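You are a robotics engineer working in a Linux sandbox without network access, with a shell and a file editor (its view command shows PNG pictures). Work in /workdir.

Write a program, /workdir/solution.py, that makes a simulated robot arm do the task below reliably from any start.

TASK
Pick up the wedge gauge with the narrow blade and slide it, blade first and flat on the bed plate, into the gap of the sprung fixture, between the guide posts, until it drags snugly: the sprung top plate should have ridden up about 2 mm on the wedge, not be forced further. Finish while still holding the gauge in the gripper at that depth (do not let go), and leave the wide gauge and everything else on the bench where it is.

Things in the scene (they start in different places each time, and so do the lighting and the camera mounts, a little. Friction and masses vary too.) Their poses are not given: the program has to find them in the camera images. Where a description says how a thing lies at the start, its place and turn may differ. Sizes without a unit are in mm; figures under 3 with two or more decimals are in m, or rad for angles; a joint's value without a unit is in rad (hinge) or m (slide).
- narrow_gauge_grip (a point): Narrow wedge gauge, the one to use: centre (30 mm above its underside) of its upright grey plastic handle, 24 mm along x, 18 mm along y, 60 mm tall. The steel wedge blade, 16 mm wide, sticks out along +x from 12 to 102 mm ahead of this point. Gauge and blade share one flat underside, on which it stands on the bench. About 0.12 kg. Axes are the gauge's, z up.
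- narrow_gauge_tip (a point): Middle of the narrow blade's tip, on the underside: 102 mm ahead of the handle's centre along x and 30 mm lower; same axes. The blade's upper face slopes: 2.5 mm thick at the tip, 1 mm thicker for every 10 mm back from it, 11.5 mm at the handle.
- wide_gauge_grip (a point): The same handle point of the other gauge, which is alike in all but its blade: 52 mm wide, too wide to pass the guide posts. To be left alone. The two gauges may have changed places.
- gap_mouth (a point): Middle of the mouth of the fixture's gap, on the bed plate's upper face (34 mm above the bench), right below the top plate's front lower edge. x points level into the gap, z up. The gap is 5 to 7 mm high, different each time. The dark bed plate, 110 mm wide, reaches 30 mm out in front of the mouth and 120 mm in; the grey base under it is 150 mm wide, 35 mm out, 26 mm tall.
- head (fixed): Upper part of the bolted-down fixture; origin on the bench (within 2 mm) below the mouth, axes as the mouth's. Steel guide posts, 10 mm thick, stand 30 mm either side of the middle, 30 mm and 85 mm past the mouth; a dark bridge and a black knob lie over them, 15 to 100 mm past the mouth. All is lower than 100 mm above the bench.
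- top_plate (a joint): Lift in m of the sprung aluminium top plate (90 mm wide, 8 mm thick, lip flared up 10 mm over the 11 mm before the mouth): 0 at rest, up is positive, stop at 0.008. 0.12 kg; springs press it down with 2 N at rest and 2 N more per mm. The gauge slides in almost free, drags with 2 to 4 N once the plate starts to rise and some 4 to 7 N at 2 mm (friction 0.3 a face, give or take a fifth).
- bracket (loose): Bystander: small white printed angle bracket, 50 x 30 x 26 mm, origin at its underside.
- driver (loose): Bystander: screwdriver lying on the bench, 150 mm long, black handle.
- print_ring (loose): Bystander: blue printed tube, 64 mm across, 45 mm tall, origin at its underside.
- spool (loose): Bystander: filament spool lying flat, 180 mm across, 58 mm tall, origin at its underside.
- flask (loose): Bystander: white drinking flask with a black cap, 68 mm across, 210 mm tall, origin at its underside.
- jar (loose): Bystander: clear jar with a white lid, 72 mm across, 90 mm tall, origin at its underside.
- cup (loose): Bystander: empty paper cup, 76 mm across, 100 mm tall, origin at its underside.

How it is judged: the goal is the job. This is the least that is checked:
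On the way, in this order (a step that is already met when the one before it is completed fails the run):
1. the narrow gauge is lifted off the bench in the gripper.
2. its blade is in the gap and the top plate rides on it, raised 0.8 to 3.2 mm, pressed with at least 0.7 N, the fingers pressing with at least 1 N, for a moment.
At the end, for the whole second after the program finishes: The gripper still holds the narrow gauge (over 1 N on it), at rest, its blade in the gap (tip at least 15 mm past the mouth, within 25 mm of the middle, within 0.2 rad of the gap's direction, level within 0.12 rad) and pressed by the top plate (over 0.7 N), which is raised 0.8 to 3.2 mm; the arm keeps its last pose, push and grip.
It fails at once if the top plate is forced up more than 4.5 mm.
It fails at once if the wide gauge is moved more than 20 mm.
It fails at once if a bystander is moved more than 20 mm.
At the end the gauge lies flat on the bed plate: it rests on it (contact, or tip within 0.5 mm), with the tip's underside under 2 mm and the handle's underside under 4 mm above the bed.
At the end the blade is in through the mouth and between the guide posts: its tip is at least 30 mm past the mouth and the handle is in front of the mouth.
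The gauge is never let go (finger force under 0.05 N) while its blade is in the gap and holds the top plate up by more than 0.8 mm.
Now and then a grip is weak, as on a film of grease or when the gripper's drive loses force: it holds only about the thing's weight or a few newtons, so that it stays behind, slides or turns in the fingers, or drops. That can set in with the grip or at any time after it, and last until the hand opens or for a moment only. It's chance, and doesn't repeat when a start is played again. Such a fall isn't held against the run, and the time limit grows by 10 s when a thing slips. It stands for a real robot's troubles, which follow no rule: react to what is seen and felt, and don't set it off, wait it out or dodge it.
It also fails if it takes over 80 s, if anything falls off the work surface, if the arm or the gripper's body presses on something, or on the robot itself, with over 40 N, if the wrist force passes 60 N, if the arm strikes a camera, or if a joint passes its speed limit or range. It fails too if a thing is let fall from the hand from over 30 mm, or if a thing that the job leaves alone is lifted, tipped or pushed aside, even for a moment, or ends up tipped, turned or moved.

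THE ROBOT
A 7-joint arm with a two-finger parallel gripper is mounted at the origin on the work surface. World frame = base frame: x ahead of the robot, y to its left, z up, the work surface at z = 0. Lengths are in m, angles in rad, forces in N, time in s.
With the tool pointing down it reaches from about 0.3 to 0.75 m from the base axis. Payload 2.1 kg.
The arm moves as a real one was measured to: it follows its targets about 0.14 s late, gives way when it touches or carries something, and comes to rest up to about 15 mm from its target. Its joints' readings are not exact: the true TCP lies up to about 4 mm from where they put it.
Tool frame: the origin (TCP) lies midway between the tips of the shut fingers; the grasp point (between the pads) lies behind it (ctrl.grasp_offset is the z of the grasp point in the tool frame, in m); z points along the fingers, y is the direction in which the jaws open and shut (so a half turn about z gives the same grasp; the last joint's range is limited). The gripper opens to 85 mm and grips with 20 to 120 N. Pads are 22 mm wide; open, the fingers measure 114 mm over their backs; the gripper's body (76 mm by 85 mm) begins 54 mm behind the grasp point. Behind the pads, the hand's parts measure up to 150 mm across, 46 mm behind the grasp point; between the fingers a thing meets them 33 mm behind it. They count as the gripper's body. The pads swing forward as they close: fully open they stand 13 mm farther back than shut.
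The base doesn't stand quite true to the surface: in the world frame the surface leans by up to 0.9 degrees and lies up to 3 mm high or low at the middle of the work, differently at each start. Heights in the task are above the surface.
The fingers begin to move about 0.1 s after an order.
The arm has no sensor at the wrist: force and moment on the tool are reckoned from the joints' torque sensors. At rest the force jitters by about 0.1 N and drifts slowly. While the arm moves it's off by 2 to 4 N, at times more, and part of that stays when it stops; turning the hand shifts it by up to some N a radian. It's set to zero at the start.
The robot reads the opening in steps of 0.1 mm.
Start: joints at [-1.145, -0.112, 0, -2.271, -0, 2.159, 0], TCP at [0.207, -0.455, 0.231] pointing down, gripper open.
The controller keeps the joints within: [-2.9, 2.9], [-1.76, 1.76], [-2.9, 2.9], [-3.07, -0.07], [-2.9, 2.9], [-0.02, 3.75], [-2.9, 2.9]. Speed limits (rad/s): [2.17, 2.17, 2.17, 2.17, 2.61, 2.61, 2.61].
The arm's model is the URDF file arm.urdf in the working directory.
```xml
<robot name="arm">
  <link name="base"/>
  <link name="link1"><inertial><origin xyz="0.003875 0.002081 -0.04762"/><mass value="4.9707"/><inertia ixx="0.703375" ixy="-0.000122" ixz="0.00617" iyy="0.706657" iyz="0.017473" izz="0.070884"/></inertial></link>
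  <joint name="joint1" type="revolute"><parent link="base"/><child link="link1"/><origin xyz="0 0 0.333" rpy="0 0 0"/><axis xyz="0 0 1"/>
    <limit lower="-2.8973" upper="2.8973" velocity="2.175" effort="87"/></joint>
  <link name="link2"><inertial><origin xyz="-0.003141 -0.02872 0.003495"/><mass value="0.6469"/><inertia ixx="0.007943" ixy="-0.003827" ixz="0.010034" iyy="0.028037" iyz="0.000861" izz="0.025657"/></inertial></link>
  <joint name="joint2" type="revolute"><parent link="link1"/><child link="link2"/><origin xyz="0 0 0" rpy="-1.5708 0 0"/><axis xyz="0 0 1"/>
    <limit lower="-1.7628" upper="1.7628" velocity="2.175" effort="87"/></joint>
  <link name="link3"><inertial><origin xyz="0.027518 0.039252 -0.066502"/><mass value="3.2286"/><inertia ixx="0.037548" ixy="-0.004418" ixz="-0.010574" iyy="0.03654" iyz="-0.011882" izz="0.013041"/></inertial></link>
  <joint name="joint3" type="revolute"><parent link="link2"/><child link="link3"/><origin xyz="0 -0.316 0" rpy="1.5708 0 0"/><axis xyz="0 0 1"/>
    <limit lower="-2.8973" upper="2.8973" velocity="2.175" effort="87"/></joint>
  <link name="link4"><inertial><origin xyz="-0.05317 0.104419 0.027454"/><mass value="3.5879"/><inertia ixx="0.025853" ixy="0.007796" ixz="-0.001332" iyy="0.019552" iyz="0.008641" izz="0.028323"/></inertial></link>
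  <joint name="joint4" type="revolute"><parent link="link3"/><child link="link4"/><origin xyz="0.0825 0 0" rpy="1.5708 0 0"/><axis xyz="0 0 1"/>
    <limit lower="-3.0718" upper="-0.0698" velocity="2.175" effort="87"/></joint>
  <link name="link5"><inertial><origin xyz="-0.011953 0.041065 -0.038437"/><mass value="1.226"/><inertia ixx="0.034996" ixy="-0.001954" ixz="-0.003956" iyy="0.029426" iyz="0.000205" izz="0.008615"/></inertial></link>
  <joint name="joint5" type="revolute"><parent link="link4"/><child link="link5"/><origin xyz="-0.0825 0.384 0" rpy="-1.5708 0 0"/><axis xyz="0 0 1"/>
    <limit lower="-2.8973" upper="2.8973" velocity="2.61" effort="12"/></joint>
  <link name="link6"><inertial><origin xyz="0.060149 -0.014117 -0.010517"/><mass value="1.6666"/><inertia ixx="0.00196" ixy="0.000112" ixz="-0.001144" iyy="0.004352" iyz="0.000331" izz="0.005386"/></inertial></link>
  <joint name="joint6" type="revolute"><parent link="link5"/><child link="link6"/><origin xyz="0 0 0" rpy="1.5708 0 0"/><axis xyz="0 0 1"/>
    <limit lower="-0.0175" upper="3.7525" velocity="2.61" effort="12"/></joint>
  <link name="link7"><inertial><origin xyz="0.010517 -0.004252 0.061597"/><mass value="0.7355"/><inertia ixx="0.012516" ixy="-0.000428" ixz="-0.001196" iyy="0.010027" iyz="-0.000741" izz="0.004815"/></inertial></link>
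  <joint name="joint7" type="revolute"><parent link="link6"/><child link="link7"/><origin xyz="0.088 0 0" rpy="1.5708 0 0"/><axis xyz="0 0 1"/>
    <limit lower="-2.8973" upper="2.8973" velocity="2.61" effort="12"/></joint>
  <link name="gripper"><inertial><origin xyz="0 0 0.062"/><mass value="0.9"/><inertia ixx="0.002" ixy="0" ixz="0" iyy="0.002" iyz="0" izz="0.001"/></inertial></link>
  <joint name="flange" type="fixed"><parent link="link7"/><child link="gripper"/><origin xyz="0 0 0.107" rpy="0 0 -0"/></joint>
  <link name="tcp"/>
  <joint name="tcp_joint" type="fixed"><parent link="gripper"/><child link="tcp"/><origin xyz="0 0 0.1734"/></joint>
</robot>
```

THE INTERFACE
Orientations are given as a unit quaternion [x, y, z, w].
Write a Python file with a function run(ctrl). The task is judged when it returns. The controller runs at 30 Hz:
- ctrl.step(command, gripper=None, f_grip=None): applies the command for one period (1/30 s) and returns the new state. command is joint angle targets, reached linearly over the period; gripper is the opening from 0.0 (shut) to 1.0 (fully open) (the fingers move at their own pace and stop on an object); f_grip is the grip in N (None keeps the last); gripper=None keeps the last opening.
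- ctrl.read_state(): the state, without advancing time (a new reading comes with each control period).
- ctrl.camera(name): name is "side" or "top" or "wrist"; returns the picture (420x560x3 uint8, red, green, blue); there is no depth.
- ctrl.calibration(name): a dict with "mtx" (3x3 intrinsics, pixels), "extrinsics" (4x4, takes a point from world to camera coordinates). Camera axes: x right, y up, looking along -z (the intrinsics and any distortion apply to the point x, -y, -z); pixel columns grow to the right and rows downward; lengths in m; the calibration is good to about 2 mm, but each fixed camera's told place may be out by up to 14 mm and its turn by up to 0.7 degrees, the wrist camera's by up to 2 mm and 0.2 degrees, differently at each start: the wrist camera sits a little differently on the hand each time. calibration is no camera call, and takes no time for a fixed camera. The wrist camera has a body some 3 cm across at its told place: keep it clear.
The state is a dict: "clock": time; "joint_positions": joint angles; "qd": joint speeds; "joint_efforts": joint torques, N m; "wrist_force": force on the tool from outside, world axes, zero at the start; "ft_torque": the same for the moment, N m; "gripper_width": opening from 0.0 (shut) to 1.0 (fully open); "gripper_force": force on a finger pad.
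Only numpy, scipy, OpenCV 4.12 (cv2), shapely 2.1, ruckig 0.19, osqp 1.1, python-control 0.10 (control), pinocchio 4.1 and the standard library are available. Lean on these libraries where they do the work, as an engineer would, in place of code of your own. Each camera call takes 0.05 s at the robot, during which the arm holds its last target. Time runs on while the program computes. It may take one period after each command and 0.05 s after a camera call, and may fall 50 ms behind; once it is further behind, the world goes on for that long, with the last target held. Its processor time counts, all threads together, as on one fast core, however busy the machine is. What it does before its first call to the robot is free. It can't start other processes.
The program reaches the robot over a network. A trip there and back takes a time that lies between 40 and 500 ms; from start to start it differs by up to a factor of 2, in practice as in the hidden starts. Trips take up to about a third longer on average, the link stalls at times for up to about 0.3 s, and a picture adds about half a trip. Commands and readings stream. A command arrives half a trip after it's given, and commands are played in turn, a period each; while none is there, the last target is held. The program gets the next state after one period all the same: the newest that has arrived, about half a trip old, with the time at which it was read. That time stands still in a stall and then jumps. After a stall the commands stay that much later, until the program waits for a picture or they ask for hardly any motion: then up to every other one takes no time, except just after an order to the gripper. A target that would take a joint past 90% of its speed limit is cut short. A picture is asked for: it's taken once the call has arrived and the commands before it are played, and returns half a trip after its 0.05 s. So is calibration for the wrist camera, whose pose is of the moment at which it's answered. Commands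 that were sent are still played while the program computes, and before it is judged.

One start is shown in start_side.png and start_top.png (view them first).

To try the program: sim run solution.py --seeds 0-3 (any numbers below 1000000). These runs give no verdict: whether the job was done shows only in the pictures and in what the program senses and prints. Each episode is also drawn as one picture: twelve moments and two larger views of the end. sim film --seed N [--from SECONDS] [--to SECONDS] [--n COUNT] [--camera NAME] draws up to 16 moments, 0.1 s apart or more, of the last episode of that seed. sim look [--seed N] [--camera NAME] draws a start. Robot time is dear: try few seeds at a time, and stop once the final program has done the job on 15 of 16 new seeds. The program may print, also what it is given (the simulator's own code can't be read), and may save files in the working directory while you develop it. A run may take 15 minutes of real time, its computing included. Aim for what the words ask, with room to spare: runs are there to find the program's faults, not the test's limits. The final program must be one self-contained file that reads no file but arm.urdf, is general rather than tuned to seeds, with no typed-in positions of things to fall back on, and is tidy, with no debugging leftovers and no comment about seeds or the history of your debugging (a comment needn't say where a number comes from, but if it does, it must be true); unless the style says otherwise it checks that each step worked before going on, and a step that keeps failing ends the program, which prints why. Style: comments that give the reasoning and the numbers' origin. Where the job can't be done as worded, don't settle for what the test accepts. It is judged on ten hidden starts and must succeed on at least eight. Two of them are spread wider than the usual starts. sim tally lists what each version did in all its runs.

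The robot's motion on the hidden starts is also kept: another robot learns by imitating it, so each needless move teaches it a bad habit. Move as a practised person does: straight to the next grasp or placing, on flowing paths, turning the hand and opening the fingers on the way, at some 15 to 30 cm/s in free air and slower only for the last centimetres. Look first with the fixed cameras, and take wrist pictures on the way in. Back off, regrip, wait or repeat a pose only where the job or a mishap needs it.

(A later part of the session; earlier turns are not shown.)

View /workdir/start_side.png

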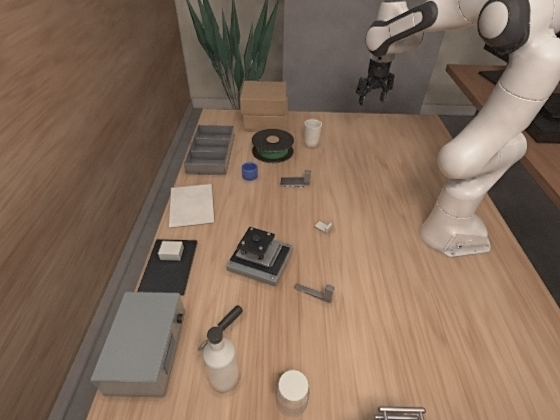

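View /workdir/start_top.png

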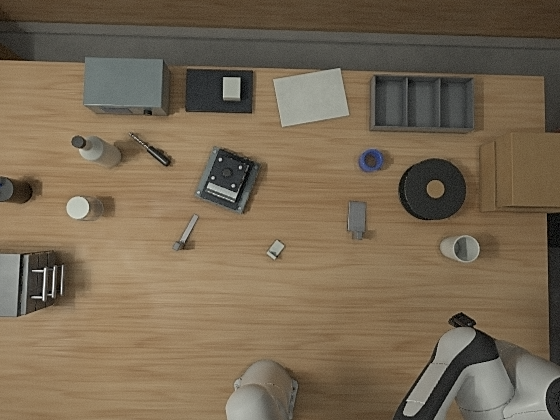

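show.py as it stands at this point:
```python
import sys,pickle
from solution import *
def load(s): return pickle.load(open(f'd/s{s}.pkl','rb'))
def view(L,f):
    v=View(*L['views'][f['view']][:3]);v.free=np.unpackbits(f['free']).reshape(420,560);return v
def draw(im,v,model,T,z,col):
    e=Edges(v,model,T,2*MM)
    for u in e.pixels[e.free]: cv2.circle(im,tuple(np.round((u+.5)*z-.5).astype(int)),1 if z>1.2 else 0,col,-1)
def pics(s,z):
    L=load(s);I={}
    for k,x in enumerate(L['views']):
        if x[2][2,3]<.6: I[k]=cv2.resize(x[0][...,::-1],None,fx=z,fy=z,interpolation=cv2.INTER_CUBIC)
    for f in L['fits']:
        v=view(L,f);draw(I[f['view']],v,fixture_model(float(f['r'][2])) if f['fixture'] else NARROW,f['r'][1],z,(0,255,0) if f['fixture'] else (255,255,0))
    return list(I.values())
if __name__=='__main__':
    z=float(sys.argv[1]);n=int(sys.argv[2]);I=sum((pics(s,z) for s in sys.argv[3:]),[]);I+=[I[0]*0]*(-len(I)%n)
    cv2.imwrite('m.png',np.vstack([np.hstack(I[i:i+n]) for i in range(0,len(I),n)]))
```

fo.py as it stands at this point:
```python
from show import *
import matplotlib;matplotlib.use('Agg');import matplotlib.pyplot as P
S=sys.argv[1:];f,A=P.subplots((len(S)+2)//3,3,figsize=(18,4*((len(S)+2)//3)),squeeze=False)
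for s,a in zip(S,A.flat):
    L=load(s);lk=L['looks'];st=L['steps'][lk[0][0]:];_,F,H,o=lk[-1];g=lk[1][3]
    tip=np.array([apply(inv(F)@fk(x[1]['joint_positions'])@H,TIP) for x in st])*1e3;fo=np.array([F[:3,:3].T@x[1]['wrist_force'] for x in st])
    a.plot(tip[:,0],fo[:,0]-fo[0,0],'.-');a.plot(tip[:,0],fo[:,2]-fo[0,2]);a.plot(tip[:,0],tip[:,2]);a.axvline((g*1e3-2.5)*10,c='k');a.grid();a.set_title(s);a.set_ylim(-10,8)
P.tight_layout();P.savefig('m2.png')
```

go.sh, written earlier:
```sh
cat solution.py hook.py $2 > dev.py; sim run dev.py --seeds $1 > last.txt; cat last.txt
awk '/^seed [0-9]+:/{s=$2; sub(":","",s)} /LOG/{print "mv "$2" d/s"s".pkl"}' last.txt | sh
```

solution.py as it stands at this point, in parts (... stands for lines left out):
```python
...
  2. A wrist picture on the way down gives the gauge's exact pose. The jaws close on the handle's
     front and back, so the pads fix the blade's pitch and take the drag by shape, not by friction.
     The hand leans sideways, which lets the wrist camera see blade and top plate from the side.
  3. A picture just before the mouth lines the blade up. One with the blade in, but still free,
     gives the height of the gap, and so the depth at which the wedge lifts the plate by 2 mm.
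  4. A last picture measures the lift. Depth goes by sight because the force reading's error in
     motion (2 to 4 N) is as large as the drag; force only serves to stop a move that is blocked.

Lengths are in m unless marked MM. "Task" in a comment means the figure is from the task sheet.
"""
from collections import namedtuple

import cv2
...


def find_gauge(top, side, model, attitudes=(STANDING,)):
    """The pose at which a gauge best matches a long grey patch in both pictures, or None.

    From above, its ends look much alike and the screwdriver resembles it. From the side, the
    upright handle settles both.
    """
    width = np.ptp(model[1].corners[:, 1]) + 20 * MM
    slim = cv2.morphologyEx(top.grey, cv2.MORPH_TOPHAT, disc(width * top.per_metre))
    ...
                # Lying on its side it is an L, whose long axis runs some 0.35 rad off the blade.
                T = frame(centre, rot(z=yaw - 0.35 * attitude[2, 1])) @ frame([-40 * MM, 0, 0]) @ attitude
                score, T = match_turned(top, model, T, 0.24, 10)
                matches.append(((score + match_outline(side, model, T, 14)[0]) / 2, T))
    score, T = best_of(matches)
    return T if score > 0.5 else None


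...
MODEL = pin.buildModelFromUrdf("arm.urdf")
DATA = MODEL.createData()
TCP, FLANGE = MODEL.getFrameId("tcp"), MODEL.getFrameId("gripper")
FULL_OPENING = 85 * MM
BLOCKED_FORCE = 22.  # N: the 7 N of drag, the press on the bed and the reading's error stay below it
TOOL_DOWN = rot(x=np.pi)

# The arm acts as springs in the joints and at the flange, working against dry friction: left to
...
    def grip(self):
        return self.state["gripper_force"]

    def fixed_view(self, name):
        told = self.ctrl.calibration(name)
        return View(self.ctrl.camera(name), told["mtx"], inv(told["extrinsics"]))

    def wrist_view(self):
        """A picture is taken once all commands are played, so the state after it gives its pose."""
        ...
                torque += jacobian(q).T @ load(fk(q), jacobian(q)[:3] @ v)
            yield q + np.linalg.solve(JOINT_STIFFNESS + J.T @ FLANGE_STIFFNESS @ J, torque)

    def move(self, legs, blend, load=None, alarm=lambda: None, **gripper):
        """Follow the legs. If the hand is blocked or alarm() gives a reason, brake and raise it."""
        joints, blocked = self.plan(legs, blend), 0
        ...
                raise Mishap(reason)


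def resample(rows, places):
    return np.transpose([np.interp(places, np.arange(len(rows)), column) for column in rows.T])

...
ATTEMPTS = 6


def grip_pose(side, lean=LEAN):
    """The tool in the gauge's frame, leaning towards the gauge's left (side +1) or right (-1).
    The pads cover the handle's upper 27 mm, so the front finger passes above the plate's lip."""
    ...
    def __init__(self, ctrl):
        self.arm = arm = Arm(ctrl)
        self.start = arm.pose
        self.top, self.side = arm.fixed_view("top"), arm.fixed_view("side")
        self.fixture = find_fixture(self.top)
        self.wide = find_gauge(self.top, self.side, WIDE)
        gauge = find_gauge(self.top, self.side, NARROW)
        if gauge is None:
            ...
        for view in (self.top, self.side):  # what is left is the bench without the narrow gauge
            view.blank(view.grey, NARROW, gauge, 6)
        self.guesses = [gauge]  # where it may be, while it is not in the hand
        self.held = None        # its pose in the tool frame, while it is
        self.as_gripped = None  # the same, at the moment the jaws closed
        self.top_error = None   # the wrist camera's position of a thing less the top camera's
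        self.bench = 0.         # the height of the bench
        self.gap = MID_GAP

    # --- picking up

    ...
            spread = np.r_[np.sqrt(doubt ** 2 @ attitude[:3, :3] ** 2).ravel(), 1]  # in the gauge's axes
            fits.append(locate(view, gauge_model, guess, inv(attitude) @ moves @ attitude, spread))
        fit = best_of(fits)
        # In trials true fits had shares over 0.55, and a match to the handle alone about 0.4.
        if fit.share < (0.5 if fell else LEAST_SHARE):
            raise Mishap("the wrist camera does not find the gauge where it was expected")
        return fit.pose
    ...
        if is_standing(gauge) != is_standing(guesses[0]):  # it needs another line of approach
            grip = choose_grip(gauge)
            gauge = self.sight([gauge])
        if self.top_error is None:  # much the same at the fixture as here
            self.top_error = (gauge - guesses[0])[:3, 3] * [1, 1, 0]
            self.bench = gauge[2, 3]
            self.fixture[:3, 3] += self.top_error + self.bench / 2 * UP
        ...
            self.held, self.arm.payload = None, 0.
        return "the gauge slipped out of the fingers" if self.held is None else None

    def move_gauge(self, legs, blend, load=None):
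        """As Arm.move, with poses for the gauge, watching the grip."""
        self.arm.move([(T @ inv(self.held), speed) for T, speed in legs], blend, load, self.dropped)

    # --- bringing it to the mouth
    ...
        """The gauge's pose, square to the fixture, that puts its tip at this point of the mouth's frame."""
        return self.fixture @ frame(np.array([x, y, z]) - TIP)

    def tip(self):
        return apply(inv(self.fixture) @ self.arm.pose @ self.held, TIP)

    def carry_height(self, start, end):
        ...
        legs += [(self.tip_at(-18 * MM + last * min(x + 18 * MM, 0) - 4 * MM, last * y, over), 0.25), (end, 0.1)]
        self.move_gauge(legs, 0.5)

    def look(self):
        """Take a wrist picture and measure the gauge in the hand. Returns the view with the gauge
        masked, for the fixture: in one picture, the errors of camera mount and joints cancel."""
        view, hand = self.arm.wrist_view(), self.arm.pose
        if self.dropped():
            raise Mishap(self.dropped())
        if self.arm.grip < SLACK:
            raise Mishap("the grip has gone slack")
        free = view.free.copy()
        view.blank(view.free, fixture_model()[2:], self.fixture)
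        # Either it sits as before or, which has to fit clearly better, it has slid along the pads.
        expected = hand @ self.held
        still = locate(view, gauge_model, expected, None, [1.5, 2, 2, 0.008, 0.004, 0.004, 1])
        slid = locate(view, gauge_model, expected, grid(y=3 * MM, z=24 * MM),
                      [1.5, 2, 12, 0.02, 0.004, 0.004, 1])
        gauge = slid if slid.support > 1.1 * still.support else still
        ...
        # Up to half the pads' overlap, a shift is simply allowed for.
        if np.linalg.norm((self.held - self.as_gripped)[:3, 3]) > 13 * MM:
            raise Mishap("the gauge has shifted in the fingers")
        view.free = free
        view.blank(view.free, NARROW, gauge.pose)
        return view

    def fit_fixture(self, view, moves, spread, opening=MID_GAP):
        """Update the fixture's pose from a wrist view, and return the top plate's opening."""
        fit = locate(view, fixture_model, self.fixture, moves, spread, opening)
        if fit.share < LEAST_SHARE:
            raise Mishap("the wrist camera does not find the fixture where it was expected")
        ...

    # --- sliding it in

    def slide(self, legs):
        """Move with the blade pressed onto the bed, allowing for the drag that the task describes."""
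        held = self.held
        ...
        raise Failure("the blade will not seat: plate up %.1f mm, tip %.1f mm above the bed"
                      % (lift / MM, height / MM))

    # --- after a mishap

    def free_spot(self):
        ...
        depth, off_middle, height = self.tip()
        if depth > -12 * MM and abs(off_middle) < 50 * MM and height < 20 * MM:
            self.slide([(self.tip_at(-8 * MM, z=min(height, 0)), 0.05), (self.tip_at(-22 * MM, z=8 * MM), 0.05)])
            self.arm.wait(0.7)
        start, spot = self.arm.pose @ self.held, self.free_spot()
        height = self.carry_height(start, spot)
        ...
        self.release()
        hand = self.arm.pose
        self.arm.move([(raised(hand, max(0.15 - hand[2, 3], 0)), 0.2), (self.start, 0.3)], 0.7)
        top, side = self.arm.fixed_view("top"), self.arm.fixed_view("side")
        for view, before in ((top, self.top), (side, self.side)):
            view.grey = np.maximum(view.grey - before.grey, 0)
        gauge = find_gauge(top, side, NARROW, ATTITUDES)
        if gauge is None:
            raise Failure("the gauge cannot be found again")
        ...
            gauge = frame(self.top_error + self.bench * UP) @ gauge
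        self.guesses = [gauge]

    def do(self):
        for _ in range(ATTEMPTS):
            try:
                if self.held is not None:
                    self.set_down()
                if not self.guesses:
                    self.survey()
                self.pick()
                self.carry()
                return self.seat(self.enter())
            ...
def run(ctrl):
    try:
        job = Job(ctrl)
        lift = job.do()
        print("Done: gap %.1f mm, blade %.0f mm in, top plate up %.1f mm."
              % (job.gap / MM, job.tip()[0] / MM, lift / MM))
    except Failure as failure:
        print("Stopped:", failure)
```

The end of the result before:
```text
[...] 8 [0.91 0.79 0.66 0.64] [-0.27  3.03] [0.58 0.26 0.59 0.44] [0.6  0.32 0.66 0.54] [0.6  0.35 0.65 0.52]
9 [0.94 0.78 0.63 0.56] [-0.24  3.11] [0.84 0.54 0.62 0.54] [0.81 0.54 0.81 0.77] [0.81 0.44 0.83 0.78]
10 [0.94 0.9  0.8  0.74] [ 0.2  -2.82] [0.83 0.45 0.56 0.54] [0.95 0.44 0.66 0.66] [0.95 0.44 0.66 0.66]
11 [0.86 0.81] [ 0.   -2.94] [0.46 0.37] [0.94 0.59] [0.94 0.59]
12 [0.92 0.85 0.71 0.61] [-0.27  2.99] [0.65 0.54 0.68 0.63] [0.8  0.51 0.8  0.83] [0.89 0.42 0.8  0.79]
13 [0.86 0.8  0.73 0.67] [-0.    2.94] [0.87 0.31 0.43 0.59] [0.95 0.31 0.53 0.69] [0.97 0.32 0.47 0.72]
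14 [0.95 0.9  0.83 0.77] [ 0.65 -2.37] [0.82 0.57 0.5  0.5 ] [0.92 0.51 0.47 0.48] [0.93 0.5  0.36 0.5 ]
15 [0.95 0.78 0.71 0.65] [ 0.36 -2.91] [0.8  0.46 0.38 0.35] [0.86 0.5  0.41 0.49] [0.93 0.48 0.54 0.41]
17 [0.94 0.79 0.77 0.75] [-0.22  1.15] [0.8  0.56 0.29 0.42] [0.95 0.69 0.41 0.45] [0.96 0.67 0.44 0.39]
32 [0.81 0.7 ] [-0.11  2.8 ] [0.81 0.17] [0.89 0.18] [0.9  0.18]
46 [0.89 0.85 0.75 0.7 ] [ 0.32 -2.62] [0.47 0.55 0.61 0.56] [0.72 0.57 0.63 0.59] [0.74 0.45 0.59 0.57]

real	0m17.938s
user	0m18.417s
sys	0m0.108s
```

```bash
cd /workdir; python3 - <<'E'
s=open('solution.py').read()
def rep(a,b):
    global s
    assert a in s,a
    s=s.replace(a,b)
a=s.index("  3. A picture just");b=s.index("Lengths are in m")
s=s[:a]+'''  3. A picture just before the mouth lines the blade up. One with the blade in, but still free,
     shows the height of the gap, and so roughly the depth at which the wedge meets the plate.
  4. One steady push follows. Sight alone can be 1 mm out on the gap and the force reading wanders
     by as much as the drag, so the two together tell where the drag sets in. The push ends 2 mm
     of rise beyond that, and a last picture confirms that the plate is up.
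If the gauge slips or falls, it is found again, stood up if need be, and gripped afresh.

'''+s[b:]
# coarse
rep('''    """The pose at which a gauge best matches a long grey patch in both pictures, or None.

    From above, its ends look much alike and the screwdriver resembles it. From the side, the
    upright handle settles both.
    """''','''    """The poses at which a gauge matches a long grey patch in both pictures, the best first.

    From above, its ends look much alike and the screwdriver resembles it. From the side it is
    smaller and fainter, so that counts half as much, but its upright handle shows.
    """''')
rep('''((score + match_outline(side, model, T, 14)[0]) / 2, T))
    score, T = best_of(matches)
    return T if score > 0.5 else None''','''((2 * score + match_outline(side, model, T, 12)[0]) / 3, T))
    return [T for score, T in sorted(matches, key=lambda match: -match[0]) if score > 0.55]''')
rep('''    def fixed_view(self, name):
        told = self.ctrl.calibration(name)
        return View(self.ctrl.camera(name), told["mtx"], inv(told["extrinsics"]))
''','''    def fixed_views(self):
        views = []
        for name in ("top", "side"):
            told = self.ctrl.calibration(name)
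            views.append(View(self.ctrl.camera(name), told["mtx"], inv(told["extrinsics"])))
        top, side = views
        # A gauge's flanks mirror the wood, so from the side a change in brightness counts as well.
        around = cv2.medianBlur(side.light.astype(np.uint8), 41).clip(1)
        side.grey = np.minimum(side.grey + np.abs(1 - side.light / around), np.float32(0.6))
        return top, side
''')
rep('arm.fixed_view("top"), arm.fixed_view("side")\n        self.fixture','arm.fixed_views()\n        self.fixture')
rep('self.arm.fixed_view("top"), self.arm.fixed_view("side")','self.arm.fixed_views()')
a=s.index("        self.wide = find_gauge");b=s.index("        self.held = None        #")
s=s[:a]+'''        self.wide = next(iter(find_gauge(self.top, self.side, WIDE)), None)
        self.candidates = find_gauge(self.top, self.side, NARROW)[:3]  # for the wrist camera to try
        self.guesses = []       # where the gauge may be, while it is not in the hand
'''+s[b:]
rep("        self.gap = MID_GAP\n","        self.gap = MID_GAP      # as last estimated\n        self.sliding_states = []  # the readings taken with the blade on the bed\n")
rep('''        # In trials true fits had shares over 0.55, and a match to the handle alone about 0.4.
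        if fit.share < (0.5 if fell else LEAST_SHARE):''','''        # In trials true fits had shares over 0.55, and matches to a part of the gauge about 0.4.
        if fit.share < 0.48:''')
rep('''        if self.top_error is None:  # much the same at the fixture as here
''','''        if self.top_error is None:  # the first sighting
            for view in (self.top, self.side):  # what is left is the bench without this gauge
                view.blank(view.grey, NARROW, guesses[0], 6)
            # The top camera's error is much the same at the fixture as here.
''')
a=s.index("        gauge = find_gauge(top, side, NARROW, ATT");b=s.index("    def do(self)")
s=s[:a]+'''        found = find_gauge(top, side, NARROW, ATTITUDES)
        if not found:
            raise Failure("the gauge cannot be found again")
        self.guesses = [frame(self.top_error + self.bench * UP) @ found[0]]

'''+s[b:]
rep('''                if not self.guesses:
                    self.survey()
''','''                if self.top_error is None:  # not yet seen from close by
                    if not self.candidates:
                        raise Failure("the narrow gauge cannot be found")
                    self.guesses = [self.candidates.pop(0)]
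                elif not self.guesses:
                    self.survey()
''')
# move
a=s.index("    def move(self, legs");b=s.index("def resample")
s=s[:a]+'''    def move(self, legs, blend, load=None, alarm=lambda: None, enough=lambda pose: False, **gripper):
        """Follow the legs. Brake along the path if enough(pose) holds where that would end, or if
        the hand is blocked or alarm() gives a reason; those two are raised as a mishap."""
        joints, blocked = self.plan(legs, blend), 0
        for k, self.command in enumerate(self.commands(joints, load)):
            self.step(**gripper)
            gripper = {}
            blocked = blocked + 1 if np.linalg.norm(self.state["wrist_force"]) > BLOCKED_FORCE else 0
            reason = alarm() or ("the hand met something" if blocked > 3 else None)
            braking = resample(joints, k + np.cumsum([1, 0.9, 0.7, 0.5, 0.3, 0.1, 0, 0, 0]))
            if reason or enough(fk(braking[-1])):
                for self.command in self.commands(braking, load):
                    self.step()
                if reason:
                    self.wait(CATCH_UP)
                    raise Mishap(reason)
                return


'''+s[b:]
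rep("self.arm.wait(0.7)","self.arm.wait(CATCH_UP)")
rep("FULL_OPENING = 85 * MM\n","FULL_OPENING = 85 * MM\nCATCH_UP = 0.7       # s until the readings show the last command: the longest trip and a third (task)\n")
rep('''    def move_gauge(self, legs, blend, load=None):''','''    def move_gauge(self, legs, blend, **more):''')
rep("blend, load, self.dropped)","blend, alarm=self.dropped, **more)")
rep('''    def tip(self):
        return apply(inv(self.fixture) @ self.arm.pose @ self.held, TIP)''','''    def tip(self, hand=None):
        """The tip in the mouth's frame, for this pose of the hand or else its present one."""
        return apply(inv(self.fixture) @ (self.arm.pose if hand is None else hand) @ self.held, TIP)''')
rep('''    def look(self):
        """Take a wrist picture and measure the gauge in the hand. Returns the view with the gauge
        masked, for the fixture: in one picture, the errors of camera mount and joints cancel."""
        view, hand = self.arm.wrist_view(), self.arm.pose
        if self.dropped():
            raise Mishap(self.dropped())
        if self.arm.grip < SLACK:
            raise Mishap("the grip has gone slack")
        free = view.free.copy()
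''','''    def look(self):
        """Take a wrist picture, and check that the gauge is still held."""
        view = self.arm.wrist_view()
        if self.dropped():
            raise Mishap(self.dropped())
        if self.arm.grip < SLACK:
            raise Mishap("the grip has gone slack")
        return view

    def fit_held(self, view):
        """Update the gauge's pose in the hand. As the fixture is measured in the same picture,
        the errors of the camera's mount and of the joints cancel between the two."""
        hand, free = self.arm.pose, view.free.copy()
''')
rep('''        view.free = free
        view.blank(view.free, NARROW, gauge.pose)
        return view
''','''        view.free = free
''')
rep('''        fit = locate(view, fixture_model, self.fixture''','''        view.blank(view.free, NARROW, self.arm.pose @ self.held)
        fit = locate(view, fixture_model, self.fixture''')
a=s.index("    def slide(self");b=s.index("    # --- after a mishap")
s=s[:a]+'''    def slide(self, legs, enough=lambda hand: False):
        """Move with the blade pressed onto the bed, allowing for the drag, and keep the readings."""
        fixture, held = self.fixture, self.held

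        def load(hand, velocity):
            depth = apply(inv(fixture) @ hand @ held, TIP)[0]
            press = PRESS * np.clip(0.5 + depth / (10 * MM), 0, 1)  # the tip lands at the mouth
            plate = plate_force(depth, self.gap)
            # The push against friction fades as the move ends, so that the gauge cannot creep on.
            friction = STEEL_FRICTION * (press + 2 * plate) * np.tanh(velocity @ fixture[:3, 0] / 0.002)
            force = fixture[:3, :3] @ [friction + SLOPE * plate, 0, -press]
            # Acting in the middle of the stretch that lies on the bed, it also levels the blade.
            lever = hand[:3, :3] @ apply(held, TIP - [np.clip(depth + 30 * MM, 0, 0.1) / 2, 0, 0])
            return np.r_[force, np.cross(lever, force)]

        def note(hand):
            state = self.arm.state
            speed = jacobian(state["joint_positions"])[:3] @ state["qd"] @ fixture[:3, 0]
            if speed > 0.008 and self.tip()[0] > 8 * MM:  # sliding inward, the landing over
                self.readings[state["clock"]] = self.arm.pose, state["wrist_force"]
            return enough(hand)

        self.move_gauge(legs, 0.4, load=load, enough=note)

    def enter(self):
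        """Line up, lay the blade on the bed and run it in as far as it is sure to go freely.
        Returns the gap as seen from there."""
        view = self.look()
        self.fit_held(view)
        # From here too little of the fixture may show to tell its height and slight tilt, so
        # these are held close to what is expected.
        self.fit_fixture(view, grid(24 * MM, 21 * MM, yaw=0.06), [20, 20, 1, 0.004, 0.004, 0.1, 1])
        self.readings, free_depth = {}, depth_for(LEAST_GAP)
        # The tip must be below 2.5 mm at the mouth; before that, the lip's flare leaves more room.
        self.slide([(self.tip_at(max(self.tip()[0], -9 * MM), z=3 * MM), 0.07),
                    (self.tip_at(4 * MM), 0.045), (self.tip_at(free_depth), 0.05)])
        view = self.look()
        self.fit_held(view)
        # The blade now lies on the bed, which gives the bed's height better than the picture does.
        self.fixture = raised(self.fixture, self.tip()[2])
        seen_gap = self.fit_fixture(view, grid(3 * MM, 9 * MM), [5, 6, 1, 0.012, 0.01, 0.02, 1])
        depth, off_middle, _ = self.tip()
        # The posts leave 17 mm on either side of the blade.
        if abs(depth - free_depth) > 10 * MM or abs(off_middle) > 12 * MM:
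            raise Mishap("the blade did not run into the gap")
        return seen_gap

    def weigh_gap(self, seen_gap):
        """Estimate the gap: each possible one is weighed by how near it is to the one seen, and by
        how well the drag it would cause explains the forces so far."""
        gaps = np.linspace(LEAST_GAP - 0.2 * MM, MOST_GAP + 0.2 * MM, 49)
        misfit = ((gaps - np.clip(seen_gap, LEAST_GAP, MOST_GAP)) / (0.6 * MM)) ** 2
        if self.readings:
            times = np.array(list(self.readings))
            hands, forces = map(np.array, zip(*self.readings.values()))
            depths = apply(inv(self.fixture), (hands @ self.held @ np.r_[TIP, 1])[:, :3])[:, 0]
            drags = (2 * STEEL_FRICTION + SLOPE) * plate_force(depths, gaps[:, None])
            errors = -forces @ self.fixture[:3, 0] - drags
            # As logged in slow moves: 0.35 N of jitter, 1.2 N that wanders within about a second,
            # and an unknown offset. Only a sharp step of the right size counts as the plate.
            noise = 0.35 ** 2 * np.eye(len(times)) + 1.2 ** 2 * np.exp(-np.abs(times[:, None] - times)) + 100
            misfit += (errors.T * np.linalg.solve(noise, errors.T)).sum(0)
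        self.gap = np.average(gaps, weights=np.exp((misfit.min() - misfit) / 2))

    def seat(self, seen_gap):
        """Push on until the plate has risen 2 mm. Returns that rise as felt and as seen."""
        def deep_enough(hand):
            self.weigh_gap(seen_gap)
            return self.tip(hand)[0] >= depth_for(self.gap + GIVE + WANTED_LIFT)

        # The push is slow because the readings come up to half a second late. It is planned for
        # the widest gap, which would lift the narrowest one's plate by less than the 4.5 mm allowed.
        self.weigh_gap(seen_gap)
        self.slide([(self.tip_at(depth_for(MOST_GAP + GIVE + WANTED_LIFT), z=min(self.tip()[2], 0)), 0.02)],
                   deep_enough)
        for retries_left in (2, 1, 0):
            view = self.look()
            self.weigh_gap(seen_gap)
            felt = SLOPE * (self.tip()[0] - depth_for(self.gap + GIVE))
            if abs(felt - WANTED_LIFT) < 0.5 * MM:
                break
            if not retries_left:
                raise Failure("the blade will not seat: the plate is up by %.1f mm" % (felt / MM))
            self.slide([(self.tip_at(depth_for(self.gap + GIVE + WANTED_LIFT), z=min(self.tip()[2], 0)), 0.02)])
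        # The fixture is held to its last pose, so that both pictures share their errors.
        seen = self.fit_fixture(view, None, [0.7, 0.7, 0.7, 0.003, 0.003, 0.004, 1.5],
                                seen_gap + WANTED_LIFT) - seen_gap
        pitch = (inv(self.fixture) @ self.arm.pose @ self.held)[2, 0]
        if seen < 0.5 * MM or abs(pitch) > 0.025:
            raise Failure("the last picture does not confirm the job: plate up %.1f mm, blade %.3f rad "
                          "off flat" % (seen / MM, pitch))
        return felt, seen

'''+s[b:]
rep("        self.sliding_states = []  # the readings taken with the blade on the bed","        self.readings = {}      # time: hand pose and force, while the blade slides inward")
a=s.index("SINK = ");b=s.index("SLACK = ")
s=s[:a]+'''GIVE = 0.2 * MM         # of the contacts: the drag was found to build up over 2 mm of travel
STEEL_FRICTION = 0.3    # task
'''+s[b:]
rep('''def grip_pose(''','''def depth_for(thickness):
    """How far the tip is past the mouth when the wedge is this thick there."""
    return (thickness - TIP_THICKNESS) / SLOPE


def plate_force(depth, gap):
    """The top plate's weight and springs on the wedge: 3.2 N, and 2 N more per mm (task)."""
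    squeeze = SLOPE * (depth - depth_for(gap))
    return (3.2 + 2 * squeeze / MM) * np.clip(squeeze / GIVE, 0, 1)


def grip_pose(''')
rep('''        lift = job.do()
        print("Done: gap %.1f mm, blade %.0f mm in, top plate up %.1f mm."
              % (job.gap / MM, job.tip()[0] / MM, lift / MM))''','''        felt, seen = job.do()
        print("Done: gap %.1f mm, blade %.0f mm in, top plate up %.1f mm by feel and %.1f mm by sight."
              % (job.gap / MM, job.tip()[0] / MM, felt / MM, seen / MM))''')
open('solution.py','w').write(s)
E
python3 - <<'E'
from show import *
import glob
print([round(float(load(f[3:-4])['fits'][0]['r'][3]),2) for f in glob.glob('d/s*.pkl')],[round(float(f['r'][3]),2) for f in load(46)['fits']])
E
sh go.sh 7,14,46,12,8,30 | grep -v ' G [0-9]* share'; python3 fo.py 7 14 46 12 8 30
```

View /workdir/m2.png

```text
[0.62, 0.67, 0.61, 0.62, 0.7, 0.67, 0.72, 0.6, 0.58, 0.55, 0.67, 0.48, 0.58, 0.71, 0.51, 0.66, 0.53, 0.58, 0.27] [0.27, 0.32, 0.33, 0.3, 0.32, 0.33]
seed 7: ran (15.77 s, 1.68 s of it while the program computed)
  peaks (forces smoothed over 0.04 s; joint_speed as a share of its limit): {'wrist_N': 7.22, 'joint_speed': 0.41}
  printed:
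      F 3 share 0.71 moved [ 1.6  2.  -0.5] [-0. -1.  3.] open 6.00
        tip [-17.3  -5.1  14.4] [-5.  4. -7.] F [-3.7  0.1  0.7] grip 68
      F 4 share 0.63 moved [-0.7 -2.6  0.3] [17. -5.  8.] open 4.50
        tip [25.9  1.4 -0.5] [-14.   6.  -9.] F [-3.9 -2.2  4.4] grip 69
      F 5 share 0.61 moved [-0.1  0.1 -0.2] [ 1. -0.  1.] open 7.21
        tip [49.1 -0.1  0.2] [-6.  2. -9.] F [-3.4 -1.4  1.6] grip 69
    Done: gap 4.9 mm, blade 49 mm in, top plate up 2.3 mm by feel and 2.7 mm by sight.
    LOG d/r_f1d1be82.pkl
seed 14: ran (15.95 s, 1.64 s of it while the program computed)
  peaks (forces smoothed over 0.04 s; joint_speed as a share of its limit): {'wrist_N': 7.05, 'joint_speed': 0.48}
  printed:
      F 3 share 0.47 moved [-1.6 -4.1  0.1] [-3. -2.  2.] open 6.29
        tip [-16.    4.3  14.1] [ 4. -1. -1.] F [-0.7  0.8 -1.6] grip 69
      F 4 share 0.42 moved [-0.1 -0.1 -1. ] [-6.  9. -1.] open 5.53
        tip [26.3 -0.5  1.2] [  4. -11.   2.] F [-1.7  1.2  2.3] grip 69
      F 5 share 0.44 moved [-0.9  0.   0.2] [-2.  1.  1.] open 8.96
        tip [65.1 -0.6  1.8] [  4. -12.  -3.] F [0.  1.1 0.8] grip 69
    Done: gap 6.4 mm, blade 65 mm in, top plate up 2.3 mm by feel and 3.4 mm by sight.
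    LOG d/r_39f7fde1.pkl
seed 46: ran (16.32 s, 1.75 s of it while the program computed)
  peaks (forces smoothed over 0.04 s; joint_speed as a share of its limit): {'wrist_N': 7.66, 'joint_speed': 0.4}
  printed:
      F 3 share 0.63 moved [ 1.3  1.9 -0.5] [-3.  0. 15.] open 5.70
        tip [-19.5  -1.2  14.4] [ -4.  -1. -10.] F [ 0.2 -1.3 -0.9] grip 69
      F 4 share 0.58 moved [-0.1 -0.2 -0.5] [-8. -2. -0.] open 6.53
        tip [25.3 -0.2  0.5] [7. 2. 1.] F [-1.  -0.   4.7] grip 69
      F 5 share 0.66 moved [-0.1  0.   0.3] [-2.  1.  1.] open 8.71
        tip [59.  -1.   0.6] [ 2. -0. -2.] F [ 0.4 -0.2  3.6] grip 69
    Done: gap 6.2 mm, blade 59 mm in, top plate up 2.0 mm by feel and 2.2 mm by sight.
    LOG d/r_6b5ad24f.pkl
seed 12: ran (15.5 s, 1.4 s of it while the program computed)
  peaks (forces smoothed over 0.04 s; joint_speed as a share of its limit): {'wrist_N': 7.94, 'joint_speed': 0.57}
  printed:
      F 3 share 0.59 moved [-2.7 -0.3  0.1] [-5. -9.  2.] open 5.40
        tip [-13.7   0.9  12.8] [ 5.  9. -0.] F [-2.5  1.1  0.8] grip 69
      F 4 share 0.59 moved [ 0.  -0.4 -1.4] [-13.  -4.  -3.] open 6.85
        tip [26.5 -0.4  1.2] [14.  4.  4.] F [-4.7 -0.6  3.4] grip 69
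      F 5 share 0.59 moved [-0.3  0.3  0.4] [-0.  2.  5.] open 9.10
        tip [59.6 -1.5  1.1] [ 8.  3. -8.] F [-4.7  1.9  3.7] grip 69
    Done: gap 6.2 mm, blade 60 mm in, top plate up 2.0 mm by feel and 2.3 mm by sight.
    LOG d/r_1837d3a0.pkl
seed 8: ran (15.35 s, 1.67 s of it while the program computed)
  peaks (forces smoothed over 0.04 s; joint_speed as a share of its limit): {'wrist_N': 9.08, 'joint_speed': 0.66}
  printed:
      F 3 share 0.64 moved [-3.3 -5.2 -1.4] [-1.  1.  1.] open 5.85
        tip [-14.2   5.6  15.9] [-10.  -4.   3.] F [ 0.5  2.3 -0.8] grip 69
      F 4 share 0.55 moved [-0.3  0.1 -1.6] [-5.  1.  0.] open 6.29
        tip [25.5 -3.5  1.6] [ 2. -2. -0.] F [-2.   1.5  5.3] grip 69
      F 5 share 0.63 moved [-0.1  0.2  0.5] [-2. -1.  2.] open 8.13
        tip [53.7 -4.7  1.1] [ 0.  3. -4.] F [-2.3  2.2  3.2] grip 69
    Done: gap 5.7 mm, blade 54 mm in, top plate up 1.9 mm by feel and 1.8 mm by sight.
    LOG d/r_92ea357b.pkl
seed 30: ran (14.68 s, 1.49 s of it while the program computed)
  peaks (forces smoothed over 0.04 s; joint_speed as a share of its limit): {'wrist_N': 8.54, 'joint_speed': 0.47}
  printed:
      F 3 share 0.63 moved [ 5.2  0.7 -0.4] [-1. -4. -4.] open 4.89
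        tip [-22.6  -0.9  13.7] [-2.  0.  7.] F [-0.4  0.4 -0.8] grip 68
      F 4 share 0.64 moved [ 0.1 -0.4  0.5] [-9. -2. -5.] open 5.74
        tip [25.4 -0.4 -0.5] [8. 2. 6.] F [-1.8  0.9  2.2] grip 69
      F 5 share 0.63 moved [0.1 0.1 0.1] [-1.  0.  1.] open 8.04
        tip [53.2 -2.2 -0.1] [ 3. -1. -4.] F [-3.9  1.4  1.7] grip 69
    Done: gap 5.6 mm, blade 53 mm in, top plate up 2.0 mm by feel and 2.3 mm by sight.
    LOG d/r_a487b81f.pkl
seed 7 drawn, picture: /workdir/pics/film_34_7.png
seed 8 drawn, picture: /workdir/pics/film_34_8.png
seed 12 drawn, picture: /workdir/pics/film_34_12.png
seed 14 drawn, picture: /workdir/pics/film_34_14.png
seed 30 drawn, picture: /workdir/pics/film_34_30.png
seed 46 drawn, picture: /workdir/pics/film_34_46.png
6 run
```

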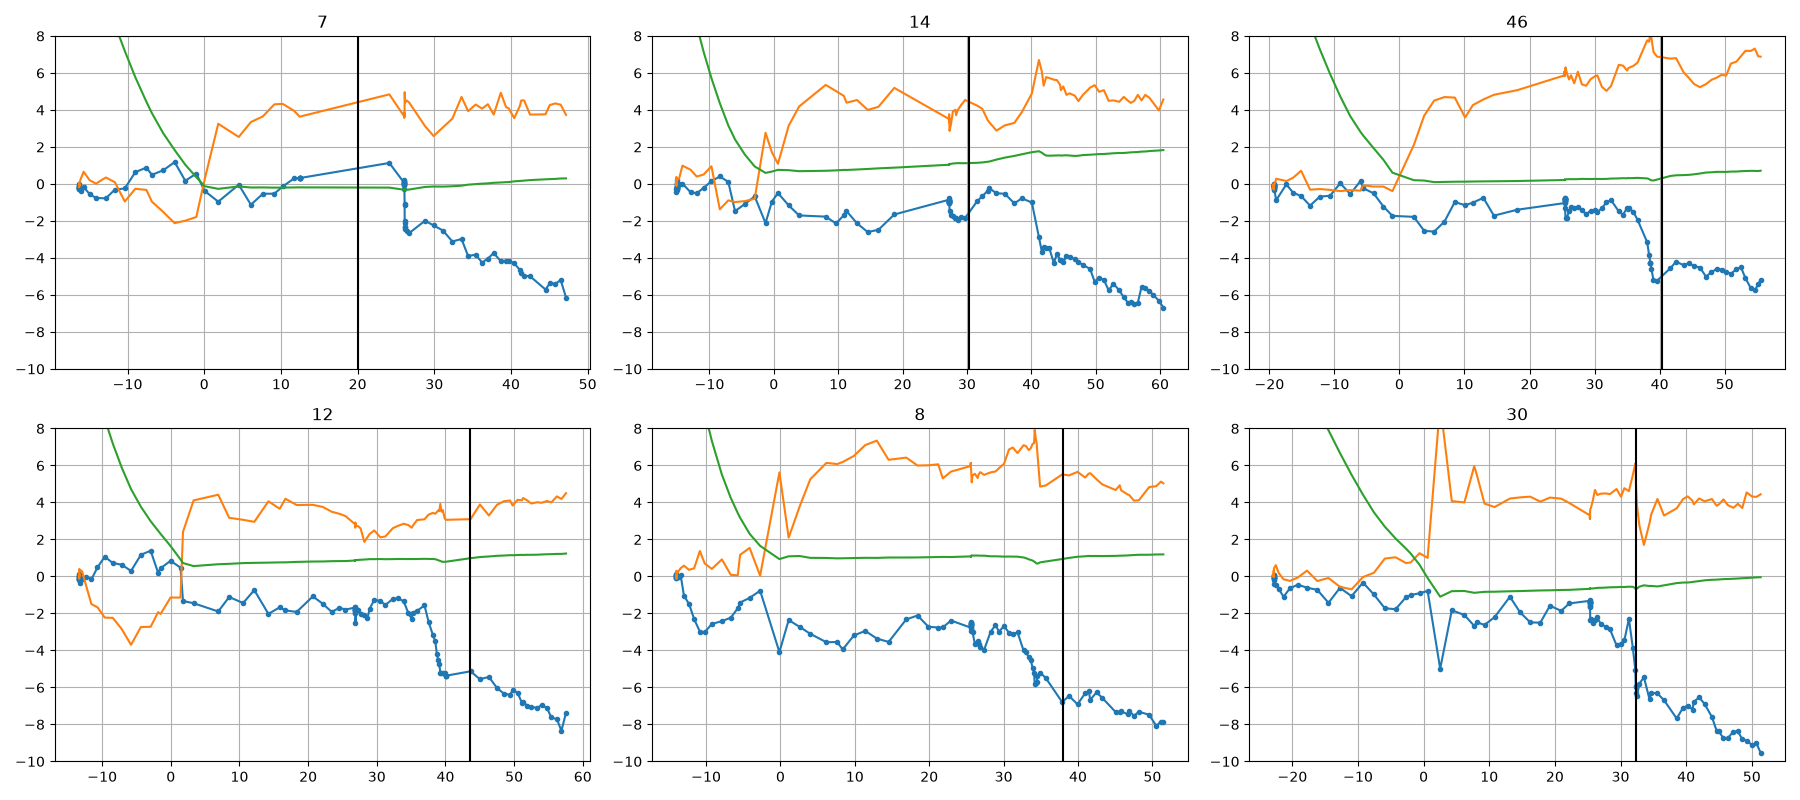

